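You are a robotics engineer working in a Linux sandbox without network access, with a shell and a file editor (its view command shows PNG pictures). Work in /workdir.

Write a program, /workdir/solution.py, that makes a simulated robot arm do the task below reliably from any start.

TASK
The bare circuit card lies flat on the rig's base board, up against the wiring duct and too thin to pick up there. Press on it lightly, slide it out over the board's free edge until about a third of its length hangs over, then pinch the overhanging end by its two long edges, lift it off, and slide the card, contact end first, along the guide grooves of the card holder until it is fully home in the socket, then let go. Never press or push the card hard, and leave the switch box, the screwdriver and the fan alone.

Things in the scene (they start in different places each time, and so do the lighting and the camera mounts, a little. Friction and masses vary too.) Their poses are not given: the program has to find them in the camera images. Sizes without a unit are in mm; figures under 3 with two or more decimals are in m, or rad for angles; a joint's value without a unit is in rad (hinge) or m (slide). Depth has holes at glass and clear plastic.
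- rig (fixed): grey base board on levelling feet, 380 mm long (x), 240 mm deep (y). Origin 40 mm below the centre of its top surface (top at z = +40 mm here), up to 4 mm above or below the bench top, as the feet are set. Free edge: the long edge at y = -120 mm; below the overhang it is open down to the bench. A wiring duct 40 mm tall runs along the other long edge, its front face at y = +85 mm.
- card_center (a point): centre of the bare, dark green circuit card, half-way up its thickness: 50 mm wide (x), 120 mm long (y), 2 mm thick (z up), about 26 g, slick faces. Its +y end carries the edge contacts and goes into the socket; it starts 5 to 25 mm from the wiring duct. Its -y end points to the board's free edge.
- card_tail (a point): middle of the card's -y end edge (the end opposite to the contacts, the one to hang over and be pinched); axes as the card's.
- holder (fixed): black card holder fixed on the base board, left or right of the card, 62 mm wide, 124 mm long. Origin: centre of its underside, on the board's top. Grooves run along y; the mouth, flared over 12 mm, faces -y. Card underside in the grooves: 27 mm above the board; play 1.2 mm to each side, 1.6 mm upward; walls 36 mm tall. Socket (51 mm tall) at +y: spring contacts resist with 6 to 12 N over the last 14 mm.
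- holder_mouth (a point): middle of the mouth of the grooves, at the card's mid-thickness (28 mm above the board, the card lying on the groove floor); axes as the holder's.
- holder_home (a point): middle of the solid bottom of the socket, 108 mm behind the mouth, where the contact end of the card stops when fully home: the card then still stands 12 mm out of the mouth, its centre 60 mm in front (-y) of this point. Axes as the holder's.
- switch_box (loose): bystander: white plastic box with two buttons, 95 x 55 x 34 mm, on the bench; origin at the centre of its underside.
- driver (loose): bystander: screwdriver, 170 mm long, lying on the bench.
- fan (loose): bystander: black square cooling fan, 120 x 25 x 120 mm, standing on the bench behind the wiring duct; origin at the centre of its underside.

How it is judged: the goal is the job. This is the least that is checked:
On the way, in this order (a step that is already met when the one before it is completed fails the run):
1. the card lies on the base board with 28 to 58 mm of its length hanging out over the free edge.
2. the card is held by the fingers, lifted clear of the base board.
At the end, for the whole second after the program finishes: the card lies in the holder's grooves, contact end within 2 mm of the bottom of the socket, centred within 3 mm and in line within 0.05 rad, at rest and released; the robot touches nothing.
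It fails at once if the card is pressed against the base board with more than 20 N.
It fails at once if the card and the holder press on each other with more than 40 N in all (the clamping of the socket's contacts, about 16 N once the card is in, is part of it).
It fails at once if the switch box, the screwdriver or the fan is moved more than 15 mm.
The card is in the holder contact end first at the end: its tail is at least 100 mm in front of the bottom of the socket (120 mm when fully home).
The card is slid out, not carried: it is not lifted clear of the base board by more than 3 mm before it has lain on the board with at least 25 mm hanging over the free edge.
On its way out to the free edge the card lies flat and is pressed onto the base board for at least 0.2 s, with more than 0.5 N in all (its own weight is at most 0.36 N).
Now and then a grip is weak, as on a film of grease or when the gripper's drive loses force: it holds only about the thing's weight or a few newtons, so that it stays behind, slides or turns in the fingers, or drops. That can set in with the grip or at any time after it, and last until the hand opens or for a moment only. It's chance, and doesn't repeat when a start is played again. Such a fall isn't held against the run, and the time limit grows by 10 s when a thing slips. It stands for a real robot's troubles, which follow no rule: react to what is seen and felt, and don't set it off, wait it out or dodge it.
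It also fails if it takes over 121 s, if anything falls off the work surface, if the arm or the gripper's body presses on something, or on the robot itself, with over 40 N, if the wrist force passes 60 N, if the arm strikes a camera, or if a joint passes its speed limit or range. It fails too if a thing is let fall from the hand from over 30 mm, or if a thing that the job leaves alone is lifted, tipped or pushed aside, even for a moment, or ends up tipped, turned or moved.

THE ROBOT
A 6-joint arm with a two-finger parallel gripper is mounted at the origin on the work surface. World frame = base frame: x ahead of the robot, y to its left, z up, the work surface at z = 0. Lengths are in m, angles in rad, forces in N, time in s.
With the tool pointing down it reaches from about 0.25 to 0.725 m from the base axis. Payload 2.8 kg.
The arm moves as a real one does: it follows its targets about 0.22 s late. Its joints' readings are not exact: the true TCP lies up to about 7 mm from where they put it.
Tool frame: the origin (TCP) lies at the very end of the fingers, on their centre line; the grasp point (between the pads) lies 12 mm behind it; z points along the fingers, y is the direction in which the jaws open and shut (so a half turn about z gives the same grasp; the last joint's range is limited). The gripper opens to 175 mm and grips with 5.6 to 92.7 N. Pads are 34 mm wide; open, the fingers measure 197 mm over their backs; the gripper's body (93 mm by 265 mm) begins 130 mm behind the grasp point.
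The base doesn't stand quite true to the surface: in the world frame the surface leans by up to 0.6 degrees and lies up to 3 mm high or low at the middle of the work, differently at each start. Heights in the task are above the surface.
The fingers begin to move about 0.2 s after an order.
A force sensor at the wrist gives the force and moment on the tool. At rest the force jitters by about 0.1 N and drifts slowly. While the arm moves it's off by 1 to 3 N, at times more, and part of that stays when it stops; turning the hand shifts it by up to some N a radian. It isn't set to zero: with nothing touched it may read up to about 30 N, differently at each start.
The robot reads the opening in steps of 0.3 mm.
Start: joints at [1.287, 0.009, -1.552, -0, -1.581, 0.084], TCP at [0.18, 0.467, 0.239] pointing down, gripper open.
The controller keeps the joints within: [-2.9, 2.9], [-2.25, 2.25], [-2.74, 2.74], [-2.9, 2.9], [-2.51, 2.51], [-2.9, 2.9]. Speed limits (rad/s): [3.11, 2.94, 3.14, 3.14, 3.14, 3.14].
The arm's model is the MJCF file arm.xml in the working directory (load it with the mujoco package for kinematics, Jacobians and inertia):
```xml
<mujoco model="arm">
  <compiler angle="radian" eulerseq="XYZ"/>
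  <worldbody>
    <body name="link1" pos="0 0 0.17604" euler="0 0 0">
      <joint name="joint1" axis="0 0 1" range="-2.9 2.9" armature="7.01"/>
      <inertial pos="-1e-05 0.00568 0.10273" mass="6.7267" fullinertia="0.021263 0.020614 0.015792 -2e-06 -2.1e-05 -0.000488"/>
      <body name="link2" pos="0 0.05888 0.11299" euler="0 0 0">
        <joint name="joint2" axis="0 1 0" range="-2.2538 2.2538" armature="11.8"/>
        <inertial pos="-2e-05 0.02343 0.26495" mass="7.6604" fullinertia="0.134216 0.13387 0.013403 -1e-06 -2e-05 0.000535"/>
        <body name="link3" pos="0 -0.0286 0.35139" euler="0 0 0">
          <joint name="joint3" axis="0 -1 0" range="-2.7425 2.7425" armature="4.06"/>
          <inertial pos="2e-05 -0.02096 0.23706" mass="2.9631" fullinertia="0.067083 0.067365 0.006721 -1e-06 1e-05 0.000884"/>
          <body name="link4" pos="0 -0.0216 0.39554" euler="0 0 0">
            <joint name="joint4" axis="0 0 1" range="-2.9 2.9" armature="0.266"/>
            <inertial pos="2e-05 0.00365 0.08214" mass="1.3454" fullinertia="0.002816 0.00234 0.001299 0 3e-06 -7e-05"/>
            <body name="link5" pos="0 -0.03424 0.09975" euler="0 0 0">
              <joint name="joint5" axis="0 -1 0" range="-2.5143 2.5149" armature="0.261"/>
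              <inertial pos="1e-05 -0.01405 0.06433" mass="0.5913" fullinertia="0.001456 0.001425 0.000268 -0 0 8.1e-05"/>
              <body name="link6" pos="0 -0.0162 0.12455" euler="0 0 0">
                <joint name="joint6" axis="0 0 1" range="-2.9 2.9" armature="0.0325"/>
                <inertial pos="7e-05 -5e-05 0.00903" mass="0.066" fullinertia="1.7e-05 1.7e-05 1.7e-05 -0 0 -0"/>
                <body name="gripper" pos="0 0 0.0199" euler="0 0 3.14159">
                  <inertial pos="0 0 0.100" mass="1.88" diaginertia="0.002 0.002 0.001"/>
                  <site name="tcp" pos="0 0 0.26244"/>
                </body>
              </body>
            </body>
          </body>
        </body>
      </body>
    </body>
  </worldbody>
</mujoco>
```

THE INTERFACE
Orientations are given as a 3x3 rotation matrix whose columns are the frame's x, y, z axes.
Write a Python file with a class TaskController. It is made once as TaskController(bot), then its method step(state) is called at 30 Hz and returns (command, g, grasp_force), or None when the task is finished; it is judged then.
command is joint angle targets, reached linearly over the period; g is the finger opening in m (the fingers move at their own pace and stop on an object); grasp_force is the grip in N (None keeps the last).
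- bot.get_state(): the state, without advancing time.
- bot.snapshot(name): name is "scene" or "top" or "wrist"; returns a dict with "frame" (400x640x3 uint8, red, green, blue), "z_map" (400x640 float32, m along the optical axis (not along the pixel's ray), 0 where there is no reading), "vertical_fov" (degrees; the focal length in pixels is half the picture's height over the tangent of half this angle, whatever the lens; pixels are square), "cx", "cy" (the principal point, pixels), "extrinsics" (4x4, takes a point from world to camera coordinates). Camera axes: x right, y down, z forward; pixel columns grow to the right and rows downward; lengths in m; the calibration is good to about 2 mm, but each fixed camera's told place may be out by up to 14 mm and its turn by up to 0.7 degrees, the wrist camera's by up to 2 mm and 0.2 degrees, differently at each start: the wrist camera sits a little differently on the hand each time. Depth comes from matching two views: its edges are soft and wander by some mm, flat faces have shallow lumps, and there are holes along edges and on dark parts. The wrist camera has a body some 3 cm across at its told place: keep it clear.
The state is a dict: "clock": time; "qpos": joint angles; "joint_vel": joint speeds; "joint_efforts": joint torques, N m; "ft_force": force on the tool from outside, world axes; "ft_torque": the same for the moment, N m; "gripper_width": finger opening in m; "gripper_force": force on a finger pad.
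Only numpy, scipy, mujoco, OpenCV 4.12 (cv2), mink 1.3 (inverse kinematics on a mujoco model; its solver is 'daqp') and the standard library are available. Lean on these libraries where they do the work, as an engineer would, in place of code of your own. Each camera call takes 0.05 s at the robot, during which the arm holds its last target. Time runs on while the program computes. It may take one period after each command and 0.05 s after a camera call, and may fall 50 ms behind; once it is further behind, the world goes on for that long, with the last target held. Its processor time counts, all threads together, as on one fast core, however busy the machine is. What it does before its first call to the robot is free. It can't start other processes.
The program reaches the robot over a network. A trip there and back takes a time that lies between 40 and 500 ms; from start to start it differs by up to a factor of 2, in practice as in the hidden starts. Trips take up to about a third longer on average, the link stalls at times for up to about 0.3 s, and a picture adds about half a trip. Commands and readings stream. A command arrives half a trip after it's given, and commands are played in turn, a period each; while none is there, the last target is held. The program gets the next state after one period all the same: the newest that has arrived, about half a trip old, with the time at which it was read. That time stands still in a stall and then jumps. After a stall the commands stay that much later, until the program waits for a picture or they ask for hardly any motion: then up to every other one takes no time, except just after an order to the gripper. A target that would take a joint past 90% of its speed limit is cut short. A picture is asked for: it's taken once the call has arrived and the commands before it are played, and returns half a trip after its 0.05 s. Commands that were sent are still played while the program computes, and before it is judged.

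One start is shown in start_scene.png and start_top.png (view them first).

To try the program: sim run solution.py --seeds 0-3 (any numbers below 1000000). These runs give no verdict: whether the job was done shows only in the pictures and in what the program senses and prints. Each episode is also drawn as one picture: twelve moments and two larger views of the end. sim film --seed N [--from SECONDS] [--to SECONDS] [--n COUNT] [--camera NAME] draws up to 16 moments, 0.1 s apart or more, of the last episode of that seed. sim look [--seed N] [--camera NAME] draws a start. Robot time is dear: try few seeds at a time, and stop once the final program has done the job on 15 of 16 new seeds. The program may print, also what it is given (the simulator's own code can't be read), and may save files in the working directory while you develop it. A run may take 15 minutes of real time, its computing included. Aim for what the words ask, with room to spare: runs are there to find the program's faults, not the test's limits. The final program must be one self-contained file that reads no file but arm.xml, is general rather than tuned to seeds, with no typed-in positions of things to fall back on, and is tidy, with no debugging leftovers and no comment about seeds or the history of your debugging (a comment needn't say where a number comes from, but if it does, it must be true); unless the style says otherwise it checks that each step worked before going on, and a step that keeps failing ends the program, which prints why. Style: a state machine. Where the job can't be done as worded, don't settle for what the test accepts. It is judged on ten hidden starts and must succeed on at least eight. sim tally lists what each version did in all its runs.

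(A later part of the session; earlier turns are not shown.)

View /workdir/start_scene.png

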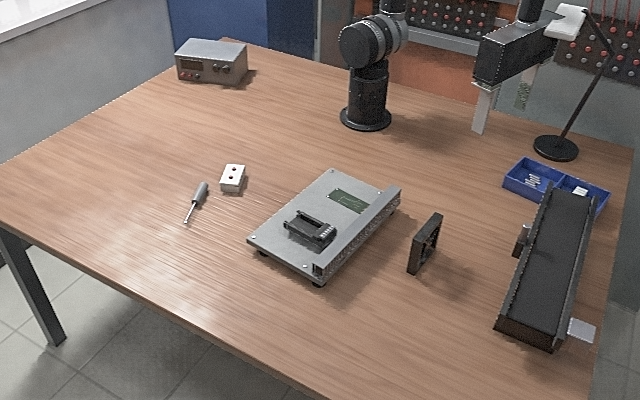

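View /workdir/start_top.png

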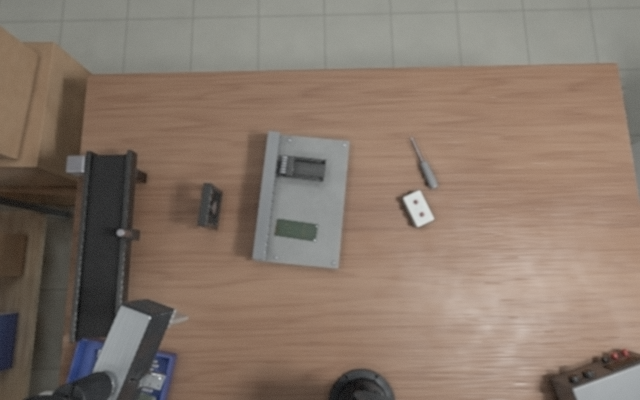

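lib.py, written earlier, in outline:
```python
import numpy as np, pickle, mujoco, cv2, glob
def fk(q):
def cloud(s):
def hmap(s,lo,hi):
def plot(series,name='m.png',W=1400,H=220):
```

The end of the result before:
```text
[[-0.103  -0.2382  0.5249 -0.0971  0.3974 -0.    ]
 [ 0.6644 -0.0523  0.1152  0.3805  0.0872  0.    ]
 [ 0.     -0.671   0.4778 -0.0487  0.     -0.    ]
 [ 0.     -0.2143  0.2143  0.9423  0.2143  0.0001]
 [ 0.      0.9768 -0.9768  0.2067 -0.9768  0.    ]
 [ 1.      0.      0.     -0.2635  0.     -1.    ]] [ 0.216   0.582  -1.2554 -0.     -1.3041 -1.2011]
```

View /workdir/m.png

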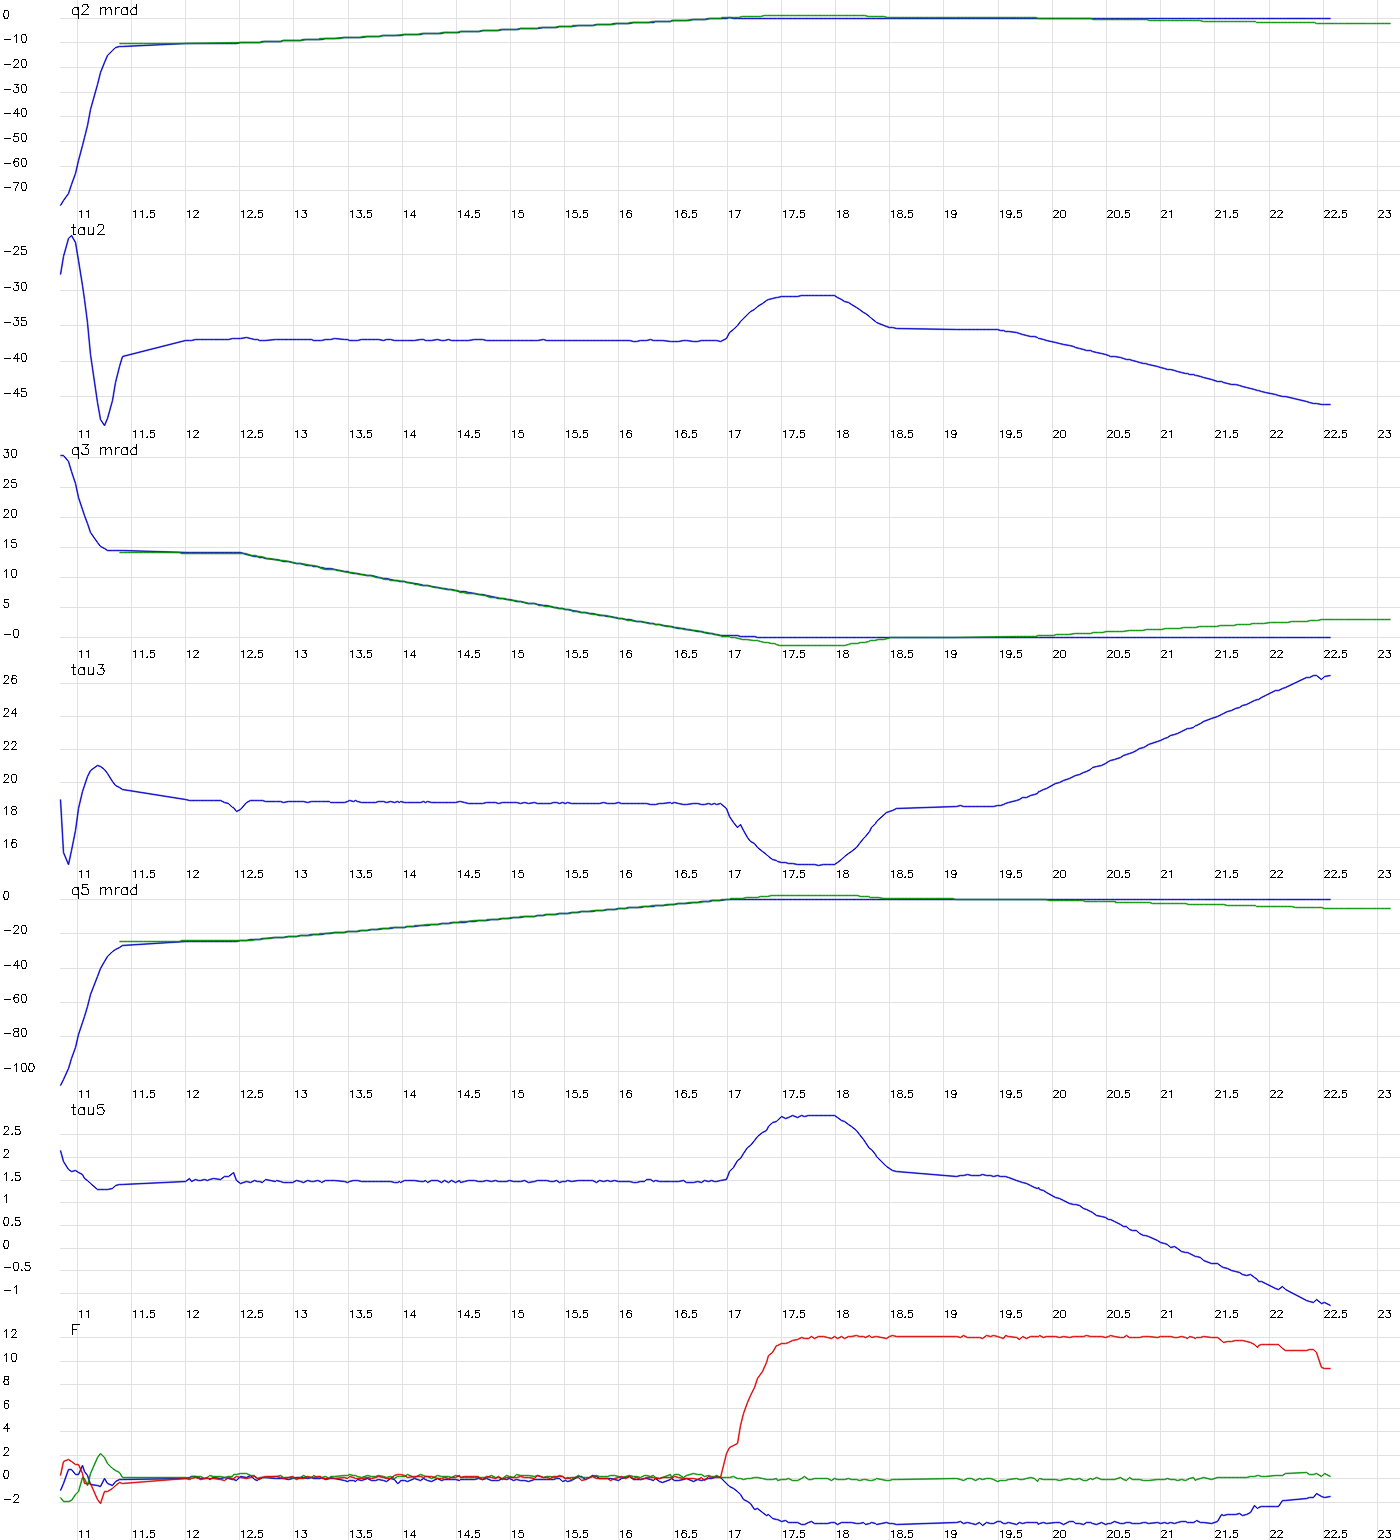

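```bash
cd /workdir; python -c "
from lib import *
pics,log=pickle.load(open('d/e1_3422.pk','rb'))
t=np.array([l[1]['clock'] for l in log]); q=np.array([l[1]['qpos'] for l in log]); qc=np.array([l[3] for l in log]); tau=np.array([l[1]['joint_efforts'] for l in log]);F=np.array([l[1]['ft_force'] for l in log]);v=np.array([l[1]['joint_vel'] for l in log])
def bias(q):
    dd.qpos[:]=q; mujoco.mj_forward(m,dd); return dd.qfrc_bias.copy()
b=np.array([bias(x) for x in q])
for tt in (1,12.1,15,17.6,19.1,22.55):
    i=np.argmin(abs(t-tt)); k=i if tt!=17.6 else i-4
    print(t[i],'err',(qc[k]-q[i])*1e3,'tau-b',tau[i]-b[i])
for k,a in pics.items():
    if k=='top': continue
    s=a['state']; T=fk(s['qpos']); print(k,s['clock'],(T[:3,3]-a['p'])*1e3, s['joint_efforts']-bias(s['qpos']), ((np.linalg.inv(T)@np.linalg.inv(a['extrinsics']))[:3,3])*1e3, s['ft_force'],s['gripper_width'])
plot([(f'tau-b {j+1}, v',[(t,(tau-b)[:,j]),(t,np.tanh(v[:,j]*50)*2)]) for j in range(6)]+[('F',[(t,F[:,i]-F[0,i]) for i in range(3)])])
"
```

View /workdir/m.png

```text
1.0167 err [-115.7232  -64.8701  -66.6072   -0.0722    0.2427 -137.1731] tau-b [-10.2337 -13.0004  -4.0994   0.0498  -0.0044  -0.3304]
12.0917 err [ 0.0718  0.4187 -0.4925  0.6652  0.9553 -0.0012] tau-b [ 6.986  11.3196 -5.9128  1.1942  1.5059  0.3277]
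14.9917 err [ 0.0013  1.2472 -1.6802  0.0087  2.9371 -0.0005] tau-b [ 7.0562 11.3898 -5.9645  1.6832  1.4884  0.2954]
17.6 err [-0.006   1.3198 -1.2403  0.0184  2.3641 -0.001 ] tau-b [ 7.0999 17.7175 -9.6057  1.726   2.9239  0.2622]
19.1167 err [-0.0139  0.2274  0.109   0.0257 -0.0644  0.0032] tau-b [ 7.0769 13.0306 -6.104   1.7268  1.5765  0.2461]
22.5667 err [ 0.0051 -2.0923  2.9583  0.0169 -5.1619 -0.0089] tau-b [ 7.1055  2.3937  1.8912  1.7424 -1.2601  0.2555]
survey 4.325 [-0.0274  0.0846  0.022 ] [-7.4439 10.9374  5.9204 -0.4638 -1.5699 -0.3135] [  72.7469    9.8832 -242.5344] [  9.1668  18.972  -31.7882] 0.174849
holder 6.4167 [0.058  0.0198 0.0393] [  7.1061 -10.7057  -5.9207  -0.9057   1.4722   0.3402] [  72.5554   10.1455 -242.5271] [  9.3744  18.9379 -31.6807] 0.04990700000000001
holder2 7.9667 [0.0467 0.2255 0.0459] [ -7.3986 -10.7162  -5.9269  -1.4268   1.4807  -0.3149] [  72.9254    9.9602 -242.5903] [  9.3884  19.0001 -31.6408] 0.04990700000000001
card 10.2167 [-0.0209  0.0237  0.0934] [-7.1469 11.0928  5.8325 -1.901  -1.594  -0.3169] [  72.6274    9.8805 -242.6808] [  9.161   18.8087 -31.5433] 0.000349
above 11.95 [ 0.0951 -0.3998  0.1252] [ 6.9224 11.2244 -5.7788  0.9122  1.4815  0.3281] [  72.3337   10.1838 -242.899 ] [  9.51    18.7752 -31.7353] 0.000349
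touch 19.0833 [ 0.0254 -0.0055  0.1724] [ 7.0909 13.0045 -6.1199  1.7434  1.6109  0.2419] [  72.6529    9.9785 -242.4762] [  5.49    18.6554 -19.4792] 0.000349
```

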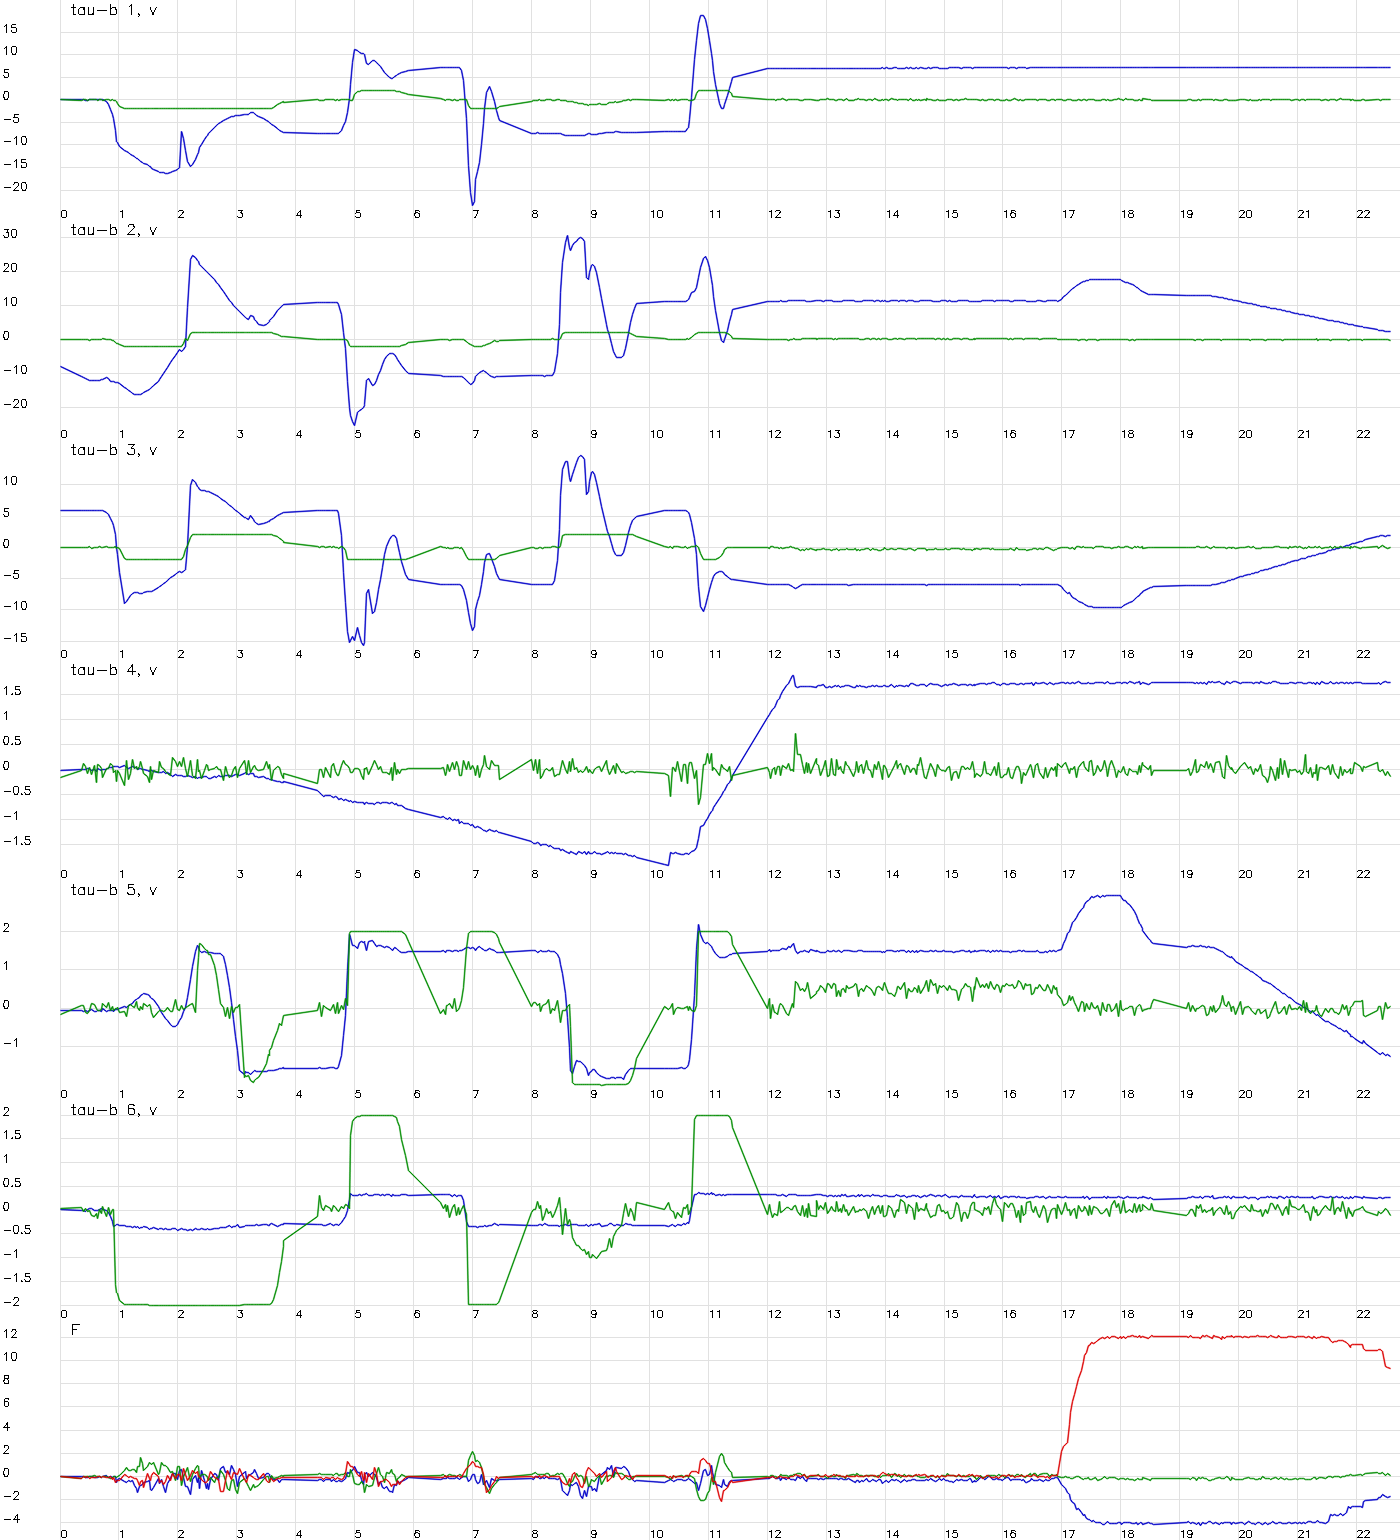

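```bash
cd /workdir; python -c "
from lib import *
pics,log=pickle.load(open('d/e1_3422.pk','rb'))
def z(k,x,y,w,h,s,g=.6):
    im=pics[k]['frame'][y:y+h,x:x+w,::-1]; im=(255*(im/255.)**g).astype('u1'); return cv2.resize(im,None,fx=s,fy=s,interpolation=cv2.INTER_CUBIC)
cv2.imwrite('m.png',np.vstack([np.hstack([z('holder',235,10,140,200,4),z('holder2',230,0,140,200,4),z('touch',0,110,140,200,4)]),np.hstack([z('card',0,0,160,200,4),z('touch',240,100,130,200,4),z('holder2',240,190,130,200,4)])]))
for k in('holder','holder2','card','touch'):
    s=pics[k]; P=cloud(s); ok=(s['z_map']>0)&(abs(P[...,2]-.045)<.006); Q=P[ok]
    for it in range(5):
        A=np.c_[Q[:,:2]-[.6,.13],np.ones(len(Q))]; c=np.linalg.lstsq(A,Q[:,2],rcond=None)[0]; r=Q[:,2]-A@c; Q=Q[abs(r)<max(2.5*r.std(),3e-4)]
    H=(P[...,2]-(P[...,:2]-[.6,.13])@c[:2]-c[2])*1e3; H[s['z_map']==0]=np.nan
    print(k,c,r.std())
    np.set_printoptions(precision=1,linewidth=250)
    if k=='holder2':
        for v in(20,60,100,125,132): print(np.nanmedian(H[v-2:v+3,240:360:2],0))
        print(np.nanmedian(H[0:160:3,290:310],1)); print(np.nanmedian(H[0:160:4,495:530],1))
    if k=='holder': print(np.nanmedian(H[0:210:3,290:310],1))
    if k=='card': print(np.nanmedian(H[0:210:3,290:320],1))
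    np.set_printoptions(precision=4)
"
```

View /workdir/m.png

```text
holder [0.0075 0.0069 0.0455] 0.0008685716941317043
[39.4 39.7 39.4 39.3 39.2 39.1 38.5 31.8 21.8 28.1 48.7 50.1 50.1 50.6 49.9 49.7 46.5 43.8 43.2 43.6 44.2 43.7 44.2 43.8 43.6 43.7 34.8 19.5 18.9 18.4 18.7 18.6 19.2 18.7 19.1 19.  18.5 19.1 18.8 18.4 18.7 18.7 18.7 18.6 18.7 18.8 18.9 18.9 18.7
 19.  18.9 19.1 19.1 18.9 19.3 19.1 19.1 18.7 19.4 19.3 18.9 19.1 18.9 19.  17.6  7.   0.2  0.2 -0.2 -0.1]
holder2 [0.0074 0.006  0.0453] 0.0008076674089747063
[-0.3 -0.6  0.2  0.5  7.6 25.6 35.2 34.7 35.4 35.3 35.2 34.5 34.2 28.2 23.1 20.  19.2 19.3 18.9 19.2 18.7 19.4 18.6 19.5 18.8 17.8 18.5 19.1 18.4 18.4 18.3 18.8 19.2 18.6 18.7 19.1 18.9 18.5 19.4 19.3 19.6 19.2 18.7 19.9 18.8 21.1 26.5 33.2 35.5
 35.2 34.9 35.1 33.8 27.1 10.3  0.9 -0.5 -0.   0.1 -0.2]
[ 0.6 -0.4  0.7 -0.2  6.3 24.6 35.1 35.7 35.7 35.5 35.5 34.3 32.4 27.2 23.2 19.8 19.2 19.2 19.1 19.  19.  19.  18.9 19.3 18.6 18.6 19.4 18.8 18.5 19.5 19.  18.8 18.9 18.7 18.6 19.2 18.5 17.7 18.6 18.7 19.2 18.8 18.6 18.9 21.3 26.5 32.7 34.4 35.3
 35.7 35.7 31.2 17.7  5.6  0.5 -0.4  0.4 -0.3  0.   0.1]
[ 0.4 -0.  -0.4  0.3  0.3  8.5 30.7 35.4 36.5 35.4 35.1 33.4 30.3 27.1 22.2 19.8 18.6 18.8 18.7 18.5 18.3 18.7 17.8 19.  18.9 18.  18.1 18.3 18.4 18.9 18.5 18.6 18.4 18.7 19.1 18.9 18.5 18.7 18.1 18.5 19.1 19.1 19.  20.6 27.1 32.5 34.8 35.9 36.
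 35.9 35.8 32.6 17.5  1.2  0.5  0.3  0.6 -0.5 -1.2 -0.1]
[ 0.2 -0.3  0.1 -0.   0.7  8.8 22.9 31.9 32.8 32.5 33.1 34.2 33.  28.6 23.8 20.2 19.6 18.5 19.  18.5 18.8 18.9 18.5 18.8 19.9 18.4 19.4 19.3 18.3 19.1 18.4 18.7 19.4 19.2 18.2 17.7 18.7 18.9 19.2 18.3 18.9 19.3 19.9 24.4 30.4 33.8 33.9 34.1 32.
 22.1 10.3  3.   0.9  0.9 -0.1 -0.8 -0.4 -0.1 -0.1 -0.3]
[-0.  -0.1 -0.   0.4  1.2  nan 29.1 33.3 31.6 32.  34.  35.5 33.9 27.1 19.   9.5 12.9 14.2 15.  16.4 16.2 16.8 17.5 18.4 18.7 18.5 18.4 19.5 18.3 19.  18.8 18.4 18.2 19.4 19.4 18.7 18.7 18.2 19.  18.4 18.4 18.3 19.4 23.8 31.3 34.8 33.5 30.  29.3
 31.4 29.5 14.2  3.  -0.2 -0.2 -0.2  0.2 -0.1 -0.4  0.9]
[18.5 18.8 18.6 18.6 18.7 18.5 18.8 18.8 18.4 18.6 18.5 18.4 19.1 18.8 19.2 18.6 18.9 18.9 18.6 18.5 18.6 18.7 18.6 18.6 18.7 18.9 18.7 18.6 19.1 18.8 18.9 19.3 18.5 18.8 18.5 18.7 18.9 19.1 19.  18.9 18.9 19.  18.9 18.7 19.  17.4  4.   0.2  0.1
 -0.1  0.2  0.1  0.  -0.1]
[ 1.7  2.   1.9  1.6  1.7  1.9  1.8  2.   2.1  2.   2.2  1.9  1.9  1.7  2.1  1.8  1.7  2.   1.4  2.   2.   2.1  1.8  1.9  2.   2.1  2.1  2.2  1.7  1.8  2.3  2.   2.   0.9 -0.3 -0.2 -0.1 -0.1 -0.1 -0.1]
card [0.0071 0.0057 0.0444] 0.0008527633384397014
[24.9 19.2 13.3  7.6  1.  -0.3 -0.3 -0.5  0.7  1.7  1.9  1.9  2.   2.3  2.   2.1  1.9  1.4  2.   2.2  1.9  1.7  1.5  1.8  1.4  1.8  1.8  1.8  1.6  1.7  2.   1.5  1.8  1.8  1.9  2.2  2.2  2.3  2.2  2.   1.6  1.9  1.7  1.9  1.9  1.4  1.8  1.7  1.9
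  2.2  2.3  1.6  2.   1.7  1.9  1.9  2.1  1.9  1.7  0.8 -0.2 -0.3 -0.3 -0.3  0.2  0.   0.3 -0.  -0.2 11.3]
touch [0.007  0.0067 0.0442] 0.0008849205497397216
<string>:15: RuntimeWarning: All-NaN slice encountered
```

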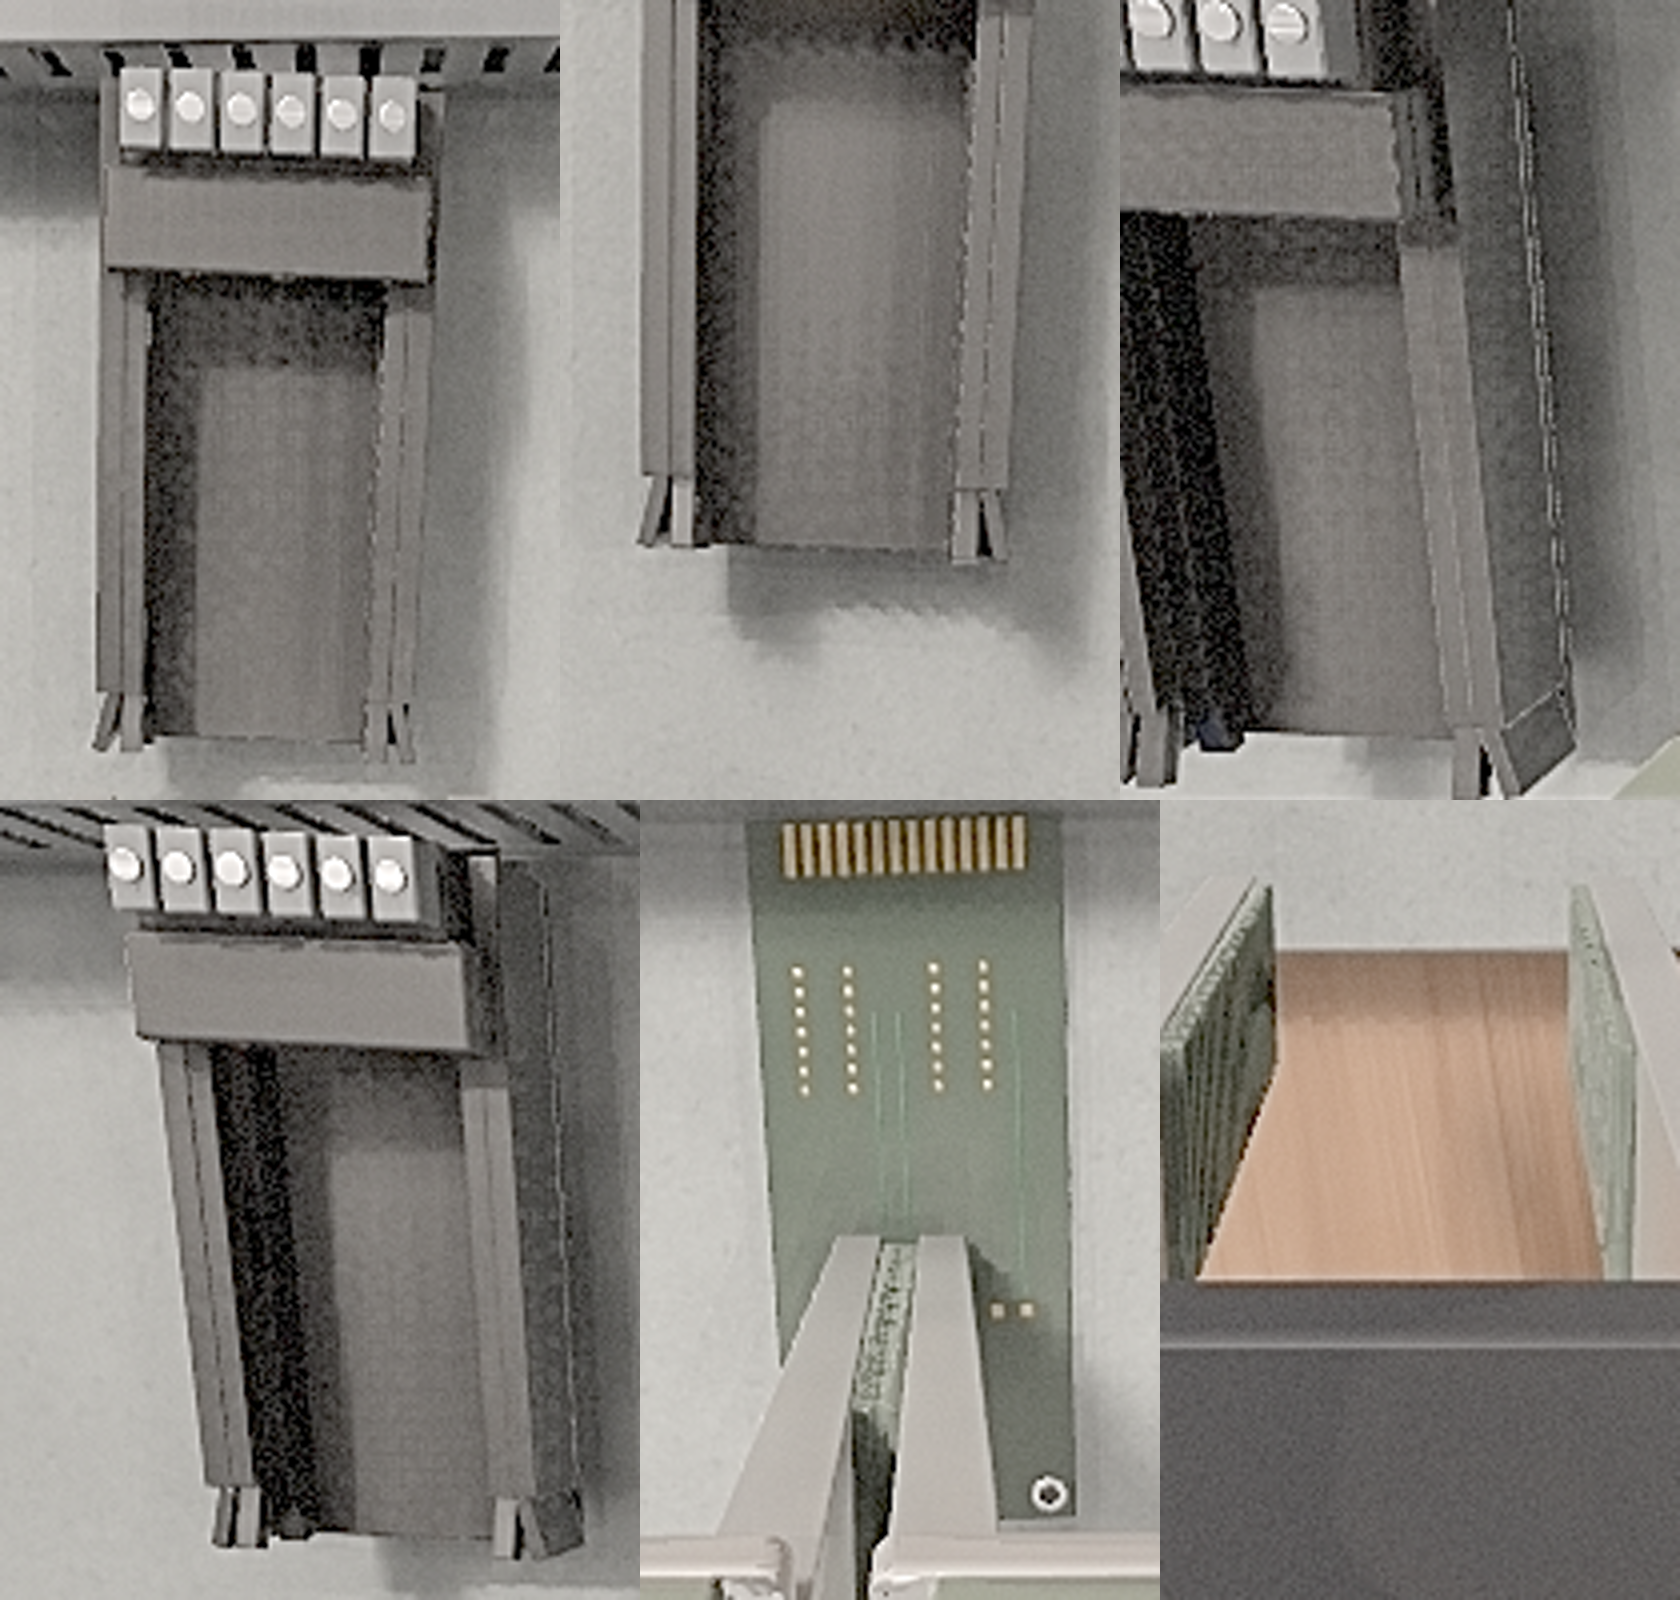

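```bash
cd /workdir; cat > part1.py <<'E'
"""Slide a circuit card off the rig's base board, pinch it and plug it into its holder.

Poses are 4x4 matrices in the world frame, lengths are in m. The frames used:
  rig     centre of the board's top surface, y towards the duct
  holder  on the board's top surface under the middle of the mouth, y along the grooves
  card    middle of the tail edge of its upper face, y towards the contacts
  hand    at the TCP, turned like the others: x across the jaws, y towards the wrist camera, z up
"""
from enum import Enum, auto

import cv2
import mink
import mujoco
import numpy as np
from scipy import ndimage, optimize
from scipy.spatial.transform import Rotation

MM = 1e-3
PERIOD = 1 / 30

BOARD_HALF_LENGTH = 190 * MM
BOARD_HEIGHT = 40 * MM
FREE_EDGE_Y = -120 * MM
DUCT_Y = 85 * MM
CARD_WIDTH = 50 * MM
CARD_LENGTH = 120 * MM
CARD_THICKNESS = 2 * MM
HOLDER_HALF_WIDTH = 31 * MM
HOLDER_HALF_GAP = 21.5 * MM      # between the lips over the grooves
HOLDER_WALL_HEIGHT = 36 * MM
HOLDER_FLOOR_HEIGHT = 19 * MM
GROOVE_CARD_TOP = 29.8 * MM      # upper face of a card in the middle of its vertical play
HOME_TAIL_Y = -12 * MM
PAD_HALF_WIDTH = 17 * MM

HAND_TO_TOOL = np.array([[0, 1, 0, 0], [1, 0, 0, 0], [0, 0, -1, 0], [0, 0, 0, 1.0]])


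# ---------------------------------------------------------------- geometry

def pose(x=0.0, y=0.0, z=0.0, yaw=0.0):
    c, s = np.cos(yaw), np.sin(yaw)
    return np.array([[c, -s, 0, x], [s, c, 0, y], [0, 0, 1, z], [0, 0, 0, 1.0]])


def relative(frame, other):
    return np.linalg.inv(frame) @ other


def to_world(frame, points):
    return np.asarray(points) @ frame[:3, :3].T + frame[:3, 3]


def to_local(frame, points):
    return (np.asarray(points) - frame[:3, 3]) @ frame[:3, :3]


def shifted(frame, offset):
    """The frame moved by an offset given in world axes."""
    return pose(*offset) @ frame


def yaw_of(frame):
    return np.arctan2(-frame[0, 1], frame[1, 1])


def tilt_of(frame):
    return np.arccos(np.clip(frame[2, 2], -1, 1))


def laid_on(frame, plane):
    """The frame dropped onto the xy plane of another, keeping its place and heading."""
    local = relative(plane, frame)
    return plane @ pose(local[0, 3], local[1, 3], 0, yaw_of(local))


def fit_plane(frame, points):
    """The frame, raised and tilted to lie in the plane that most of the points share."""
    local = to_local(frame, points[::max(1, len(points) // 6000)])
    design = np.c_[local[:, :2], np.ones(len(local))]
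    inliers = np.ones(len(local), bool)
    for _ in range(8):
        a, b, c = np.linalg.lstsq(design[inliers], local[inliers, 2], rcond=None)[0]
        residual = np.abs(local[:, 2] - design @ [a, b, c])
        inliers = residual < 3.5 * np.median(residual[inliers])
    plane = pose(z=c)
    plane[:3, :3] = Rotation.align_vectors([[-a, -b, 1]], [[0, 0, 1]])[0].as_matrix()
    return frame @ plane


def fit_rectangle(frame, points):
    """Smallest rectangle round the points: its centre pose, turned least from the frame, and size."""
    (x, y), size, angle = cv2.minAreaRect(to_local(frame, points)[:, :2].astype(np.float32))
    quarters = round(angle / 90)
    size = size[::-1] if quarters % 2 else size
    return frame @ pose(x, y, 0, np.radians(angle - 90 * quarters)), np.array(size)


def blobs(mask, opening, min_pixels):
    """The mask's connected parts, largest first."""
    mask = cv2.morphologyEx(mask.astype(np.uint8), cv2.MORPH_OPEN, np.ones((opening, opening)))
    _, labels, stats, _ = cv2.connectedComponentsWithStats(mask)
    areas = stats[1:, cv2.CC_STAT_AREA]
    return [labels == i + 1 for i in np.argsort(-areas) if areas[i] >= min_pixels]


def edge(start, end, inward):
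    """Sample points along a straight edge, each with the direction to the edge's high side."""
    count = int(np.linalg.norm(np.subtract(end, start)) / MM) + 1
    return np.c_[np.linspace(start, end, count), np.tile([*inward, 0], (count, 1))]


# -------------------------------------------------------------- perception

class View:
    """One colour and depth picture, with its pixels as world points."""

    def __init__(self, shot):
        self.colour = shot["frame"].astype(np.float32)
        depth = shot["z_map"]
        self.valid = depth > 0
        rows, columns = depth.shape
        self.focal = rows / 2 / np.tan(np.radians(shot["vertical_fov"]) / 2)
        self.centre = np.array([shot["cx"], shot["cy"]])
        self.camera = np.linalg.inv(shot["extrinsics"])
        v, u = np.mgrid[:rows, :columns]
        rays = np.dstack([(np.dstack([u, v]) - self.centre) / self.focal, np.ones_like(depth)])
        self.rays = rays @ self.camera[:3, :3].T
        nearest = ndimage.distance_transform_edt(~self.valid, return_distances=False,
                                                 return_indices=True)
        self.points = self.camera[:3, 3] + self.rays * depth[tuple(nearest)][..., None]

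    def coordinates(self, frame):
        """Maps of x, y and z in a frame."""
        return np.moveaxis(to_local(frame, self.points), -1, 0)

    def on_plane(self, plane, mask):
        """Where the rays of the masked pixels meet a plane."""
        eye, rays = self.camera[:3, 3], self.rays[mask]
        reach = (plane[:3, 3] - eye) @ plane[:3, 2] / (rays @ plane[:3, 2])
        return eye + rays * reach[:, None]

    def sample(self, image, points, outside=0.0):
        local = to_local(self.camera, points)
        u, v = (local[:, :2] / local[:, 2:] * self.focal + self.centre).T
        return ndimage.map_coordinates(image, [v, u], order=1, cval=outside)

    def fit_outline(self, image, guess, outline, reach):
        """Shift and turn a frame until its outline lies on the steps of an image.

        Parts of the outline that are hidden or out of the picture are left out.
        Returns the frame and the mean step across the whole outline.
        """
        points, inward = outline[:, :3], outline[:, 3:] * reach
        heights = self.coordinates(guess)[2]
        seen = np.ones(len(points), bool)
        for side in (-2, 2):
            found = self.sample(heights, to_world(guess, points + side * inward), np.inf)
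            seen &= found < points[:, 2] + 4 * MM
        if not seen.any():
            return guess, 0.0
        points, inward = points[seen], inward[seen]
        middle = pose(*points.mean(axis=0))

        def moved(p):
            return guess @ middle @ pose(p[0] * MM, p[1] * MM, 0, p[2] * 0.02) @ np.linalg.inv(middle)

        def cost(p):
            frame = moved(p)
            steps = (self.sample(image, to_world(frame, points + inward))
                     - self.sample(image, to_world(frame, points - inward)))
            return -steps.sum() / len(outline) + 2e-4 * p @ p

        best = optimize.minimize(cost, np.zeros(3), method="Nelder-Mead", options={
            "initial_simplex": np.vstack([np.zeros(3), np.eye(3)]), "xatol": 0.02, "fatol": 1e-4})
        return moved(best.x), -best.fun


def find_board(view, level, tolerance):
    """Rig pose from the board-sized patch at the height of a level frame, or None."""
    height = view.coordinates(level)[2]
    for patch in blobs(view.valid & (np.abs(height) < tolerance), 3, 2000):
        plane = fit_plane(level, view.points[patch])
        centre, size = fit_rectangle(plane, view.points[patch])
        if size[0] < size[1]:
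            centre, size = centre @ pose(yaw=np.pi / 2), size[::-1]
        if abs(size[0] - 2 * BOARD_HALF_LENGTH) > 30 * MM or not 170 * MM < size[1] < 265 * MM:
            continue
        x, y, z = view.coordinates(centre)
        raised = (np.abs(x) < size[0] / 2) & (np.abs(y) < 150 * MM) & (np.abs(z - 40 * MM) < 12 * MM)
        if not raised.any():
            continue
        if np.median(y[raised]) < 0:
            centre = centre @ pose(yaw=np.pi)
        return centre @ pose(y=-size[1] / 2 - FREE_EDGE_Y)
    return None


def find_rig_from_above(view):
    """Rough rig pose from the fixed top camera, or None."""
    x, y, z = view.coordinates(pose())
    bench = view.valid & (x > 0.2) & (np.hypot(x, y) < 0.8) & (np.abs(z) < 35 * MM)
    level = fit_plane(pose(), view.points[bench]) @ pose(z=BOARD_HEIGHT)
    return find_board(view, level, 12 * MM)


def board_pixels(view, rig, tolerance):
    x, y, z = view.coordinates(rig)
    return (view.valid & (np.abs(x) < BOARD_HALF_LENGTH - 8 * MM) & (np.abs(z) < tolerance)
            & (y > FREE_EDGE_Y + 8 * MM) & (y < DUCT_Y - 12 * MM))


def greenness(view, rig):
    """0 on the board, about 1 on the card, whatever the colour of the light."""
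    white = np.median(view.colour[board_pixels(view, rig, 6 * MM)], axis=0)
    red, green, blue = cv2.split(cv2.GaussianBlur(view.colour, (0, 0), 1.0) / white)
    return np.clip((green - np.maximum(red, blue)) / (green + 0.1) / 0.1, 0, 1)


def level_rig(view, rig):
    """The rig pose with the height and tilt that the board has in this picture."""
    bare = board_pixels(view, rig, 6 * MM) & (greenness(view, rig) < 0.4)
    return fit_plane(rig, view.points[bare])


def find_rig(view, rough):
    """Rig pose from a wrist picture of the whole board, or None."""
    under = board_pixels(view, rough, 28 * MM)
    if under.sum() < 5000:
        return None
    rig = find_board(view, fit_plane(rough, view.points[under]), 5 * MM)
    if rig is None:
        return None
    rig = level_rig(view, rig)
    x, y = BOARD_HALF_LENGTH, FREE_EDGE_Y
    outline = np.vstack([edge((-x, y, 0), (x, y, 0), (0, 1)),
                         edge((-x, y, 0), (-x, 0, 0), (1, 0)),
                         edge((x, y, 0), (x, 0, 0), (-1, 0))])
    rig, step = view.fit_outline(view.coordinates(rig)[2] / BOARD_HEIGHT, rig, outline, 4 * MM)
    return rig if step > 0.3 else None


def find_holder(view, rig):
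    """Rough holder pose: the raised thing of the holder's width on the board, or None."""
    x, y, z = view.coordinates(rig)
    raised = ((np.abs(x) < BOARD_HALF_LENGTH) & (y > FREE_EDGE_Y) & (y < DUCT_Y - 15 * MM)
              & (z > 14 * MM) & (z < 60 * MM))
    for patch in blobs(raised, 5, 1000):
        centre, (width, length) = fit_rectangle(rig, view.points[patch])
        if abs(width - 2 * HOLDER_HALF_WIDTH) < 15 * MM and length > 70 * MM:
            return centre @ pose(y=-length / 2)
    return None


def refine_holder(view, rough):
    """Holder pose from a close wrist picture taken over its centre line, or None."""
    outline = [edge((-18 * MM, 0, HOLDER_FLOOR_HEIGHT), (18 * MM, 0, HOLDER_FLOOR_HEIGHT), (0, 1))]
    for side in (-1, 1):
        for x, inward in ((HOLDER_HALF_WIDTH, -side), (HOLDER_HALF_GAP, side)):
            outline.append(edge((side * x, 14 * MM, HOLDER_WALL_HEIGHT),
                                (side * x, 80 * MM, HOLDER_WALL_HEIGHT), (inward, 0)))
    outline = np.vstack(outline)
    relief = view.coordinates(rough)[2] / HOLDER_WALL_HEIGHT
    holder, _ = view.fit_outline(relief, rough, outline, 4 * MM)
    holder, step = view.fit_outline(relief, holder, outline, 2.5 * MM)
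    return holder if step > 0.3 else None


def find_card(view, rig, hand, opening):
    """Card pose, be it lying, held or in the grooves, or None."""
    green = greenness(view, rig)
    x, y, z = view.coordinates(hand)
    fingers = ((np.abs(y) < PAD_HALF_WIDTH + 5 * MM) & (z > -5 * MM)
               & (np.abs(np.abs(x) - opening / 2 - 6 * MM) < 12 * MM))
    mask = (green > 0.5) & ~fingers & (np.abs(view.coordinates(rig)[2]) < 48 * MM)
    mask = cv2.morphologyEx(mask.astype(np.uint8), cv2.MORPH_CLOSE, np.ones((5, 5)))
    x = CARD_WIDTH / 2
    outline = np.vstack([edge((-x, 0, 0), (x, 0, 0), (0, 1)),
                         edge((-x, 0, 0), (-x, CARD_LENGTH, 0), (1, 0)),
                         edge((x, 0, 0), (x, CARD_LENGTH, 0), (-1, 0))])
    for patch in blobs(mask, 5, 1200):
        core = ndimage.binary_erosion(patch, iterations=5) & view.valid
        if core.sum() < 300:
            continue
        plane = fit_plane(rig, view.points[core])
        centre, (width, length) = fit_rectangle(plane, view.on_plane(plane, patch))
        if width > length:
            turn = -np.copysign(np.pi / 2, yaw_of(relative(rig, centre)))
            centre, width, length = centre @ pose(yaw=turn), length, width
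        if not (38 * MM < width < 62 * MM and 65 * MM < length < 132 * MM):
            continue
        card, step = view.fit_outline(green, centre @ pose(y=-length / 2), outline, 2 * MM)
        if step > 0.05:
            return card
    return None
E
cat > t1.py <<'E'
from part1 import *
import pickle,glob,time
from lib import fk
def show(T): return np.round(np.r_[T[:3,3]*1e3,Rotation.from_matrix(T[:3,:3]).as_rotvec()*1e3],2)
for f in sorted(glob.glob('d/e0*')): print(show(find_rig_from_above(View(pickle.load(open(f,'rb'))['top']))))
pics,log=pickle.load(open('d/e1_3422.pk','rb'))
t=time.time(); r=find_rig_from_above(View(pics['top'])); print(time.time()-t)
v=View(pics['survey']); rig=find_rig(v,r); print('rig',show(rig),time.time()-t); h=find_holder(v,rig); print('h',show(relative(rig,h)))
ims=[]
for k in('survey','holder','holder2','card','above','touch'):
    t=time.time(); v=View(pics[k]); r2=level_rig(v,rig); st=pics[k]['state']; c=find_card(v,r2,fk(st['qpos'])@HAND_TO_TOOL,st['gripper_width'])
    print(k,show(relative(rig,r2)),'card',None if c is None else show(relative(r2,c)),time.time()-t)
    if k.startswith('hold'): print('  holder',show(relative(r2,refine_holder(v,laid_on(h,r2)))))
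    ims.append((greenness(v,r2)*255).astype('u1'))
    if k.startswith('hold'):
        H=refine_holder(v,laid_on(h,r2)); X,Y=np.meshgrid(np.arange(-45,45,.15),np.arange(125,-15,-.15))
        P=to_world(H,np.c_[X.ravel(),Y.ravel(),np.full(X.size,36.)]*MM); im=(255*(v.sample(v.colour.mean(2),P).reshape(X.shape)/255)**.6).astype('u1'); im=cv2.cvtColor(im,cv2.COLOR_GRAY2BGR)
        for x in(-31,-21.5,21.5,31): im[::8,int(round((x+45)/.15))]=(0,0,255)
        for y in (0,12,86,108): im[int((125-y)/.15),::8]=(0,255,0)
        cv2.imwrite(k+'.png',im)
cv2.imwrite('m.png',np.vstack([np.hstack(ims[i:i+2]) for i in(0,2,4)]))
cv2.imwrite('m2.png',np.hstack([cv2.imread(k+'.png') for k in('holder','holder2')]))
E
OMP_NUM_THREADS=1 python t1.py
```

View /workdir/m.png

View /workdir/m2.png

```text
[567.75 204.23  31.78  20.49  11.64 136.4 ]
[ 590.63  126.81   50.46   20.26    2.87 -153.19]
[ 579.54  129.51   53.39   24.65  -12.45 -111.06]
0.0815439224243164
rig [ 586.5   120.4    45.12    5.58   -6.35 -145.42] 0.22174882888793945
h [-81.65 -49.69   0.    -0.     0.   -60.83]
survey [ 0.    0.   -0.02  0.27  0.03 -0.  ] card [83.88 -3.75  1.59 20.25 19.28 31.86] 0.11463475227355957
holder [0.   0.   0.13 0.79 0.18 0.  ] card [ 84.42 -44.     2.17  -2.64  -0.05  24.67] 0.12412905693054199
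  holder [-77.42 -45.63   0.     0.     0.   -47.34]
holder2 [-0.    0.   -0.13 -0.75 -0.01 -0.  ] card [ 84.81 -44.43   1.99   2.44   1.3   24.76] 0.12245583534240723
  holder [-76.89 -45.87  -0.     0.    -0.   -40.65]
card [ 0.    0.   -0.96 -0.6   0.05 -0.  ] card None 0.10834598541259766
above [-0.    0.   -1.12 -0.22  0.59  0.  ] card [83.48 -2.64  2.    0.1  -4.26 28.02] 0.10581636428833008
touch [ 0.    0.   -1.19 -0.09  0.41 -0.  ] card [83.56 -3.19  2.04  0.94 -2.8  29.31] 0.11014509201049805
```

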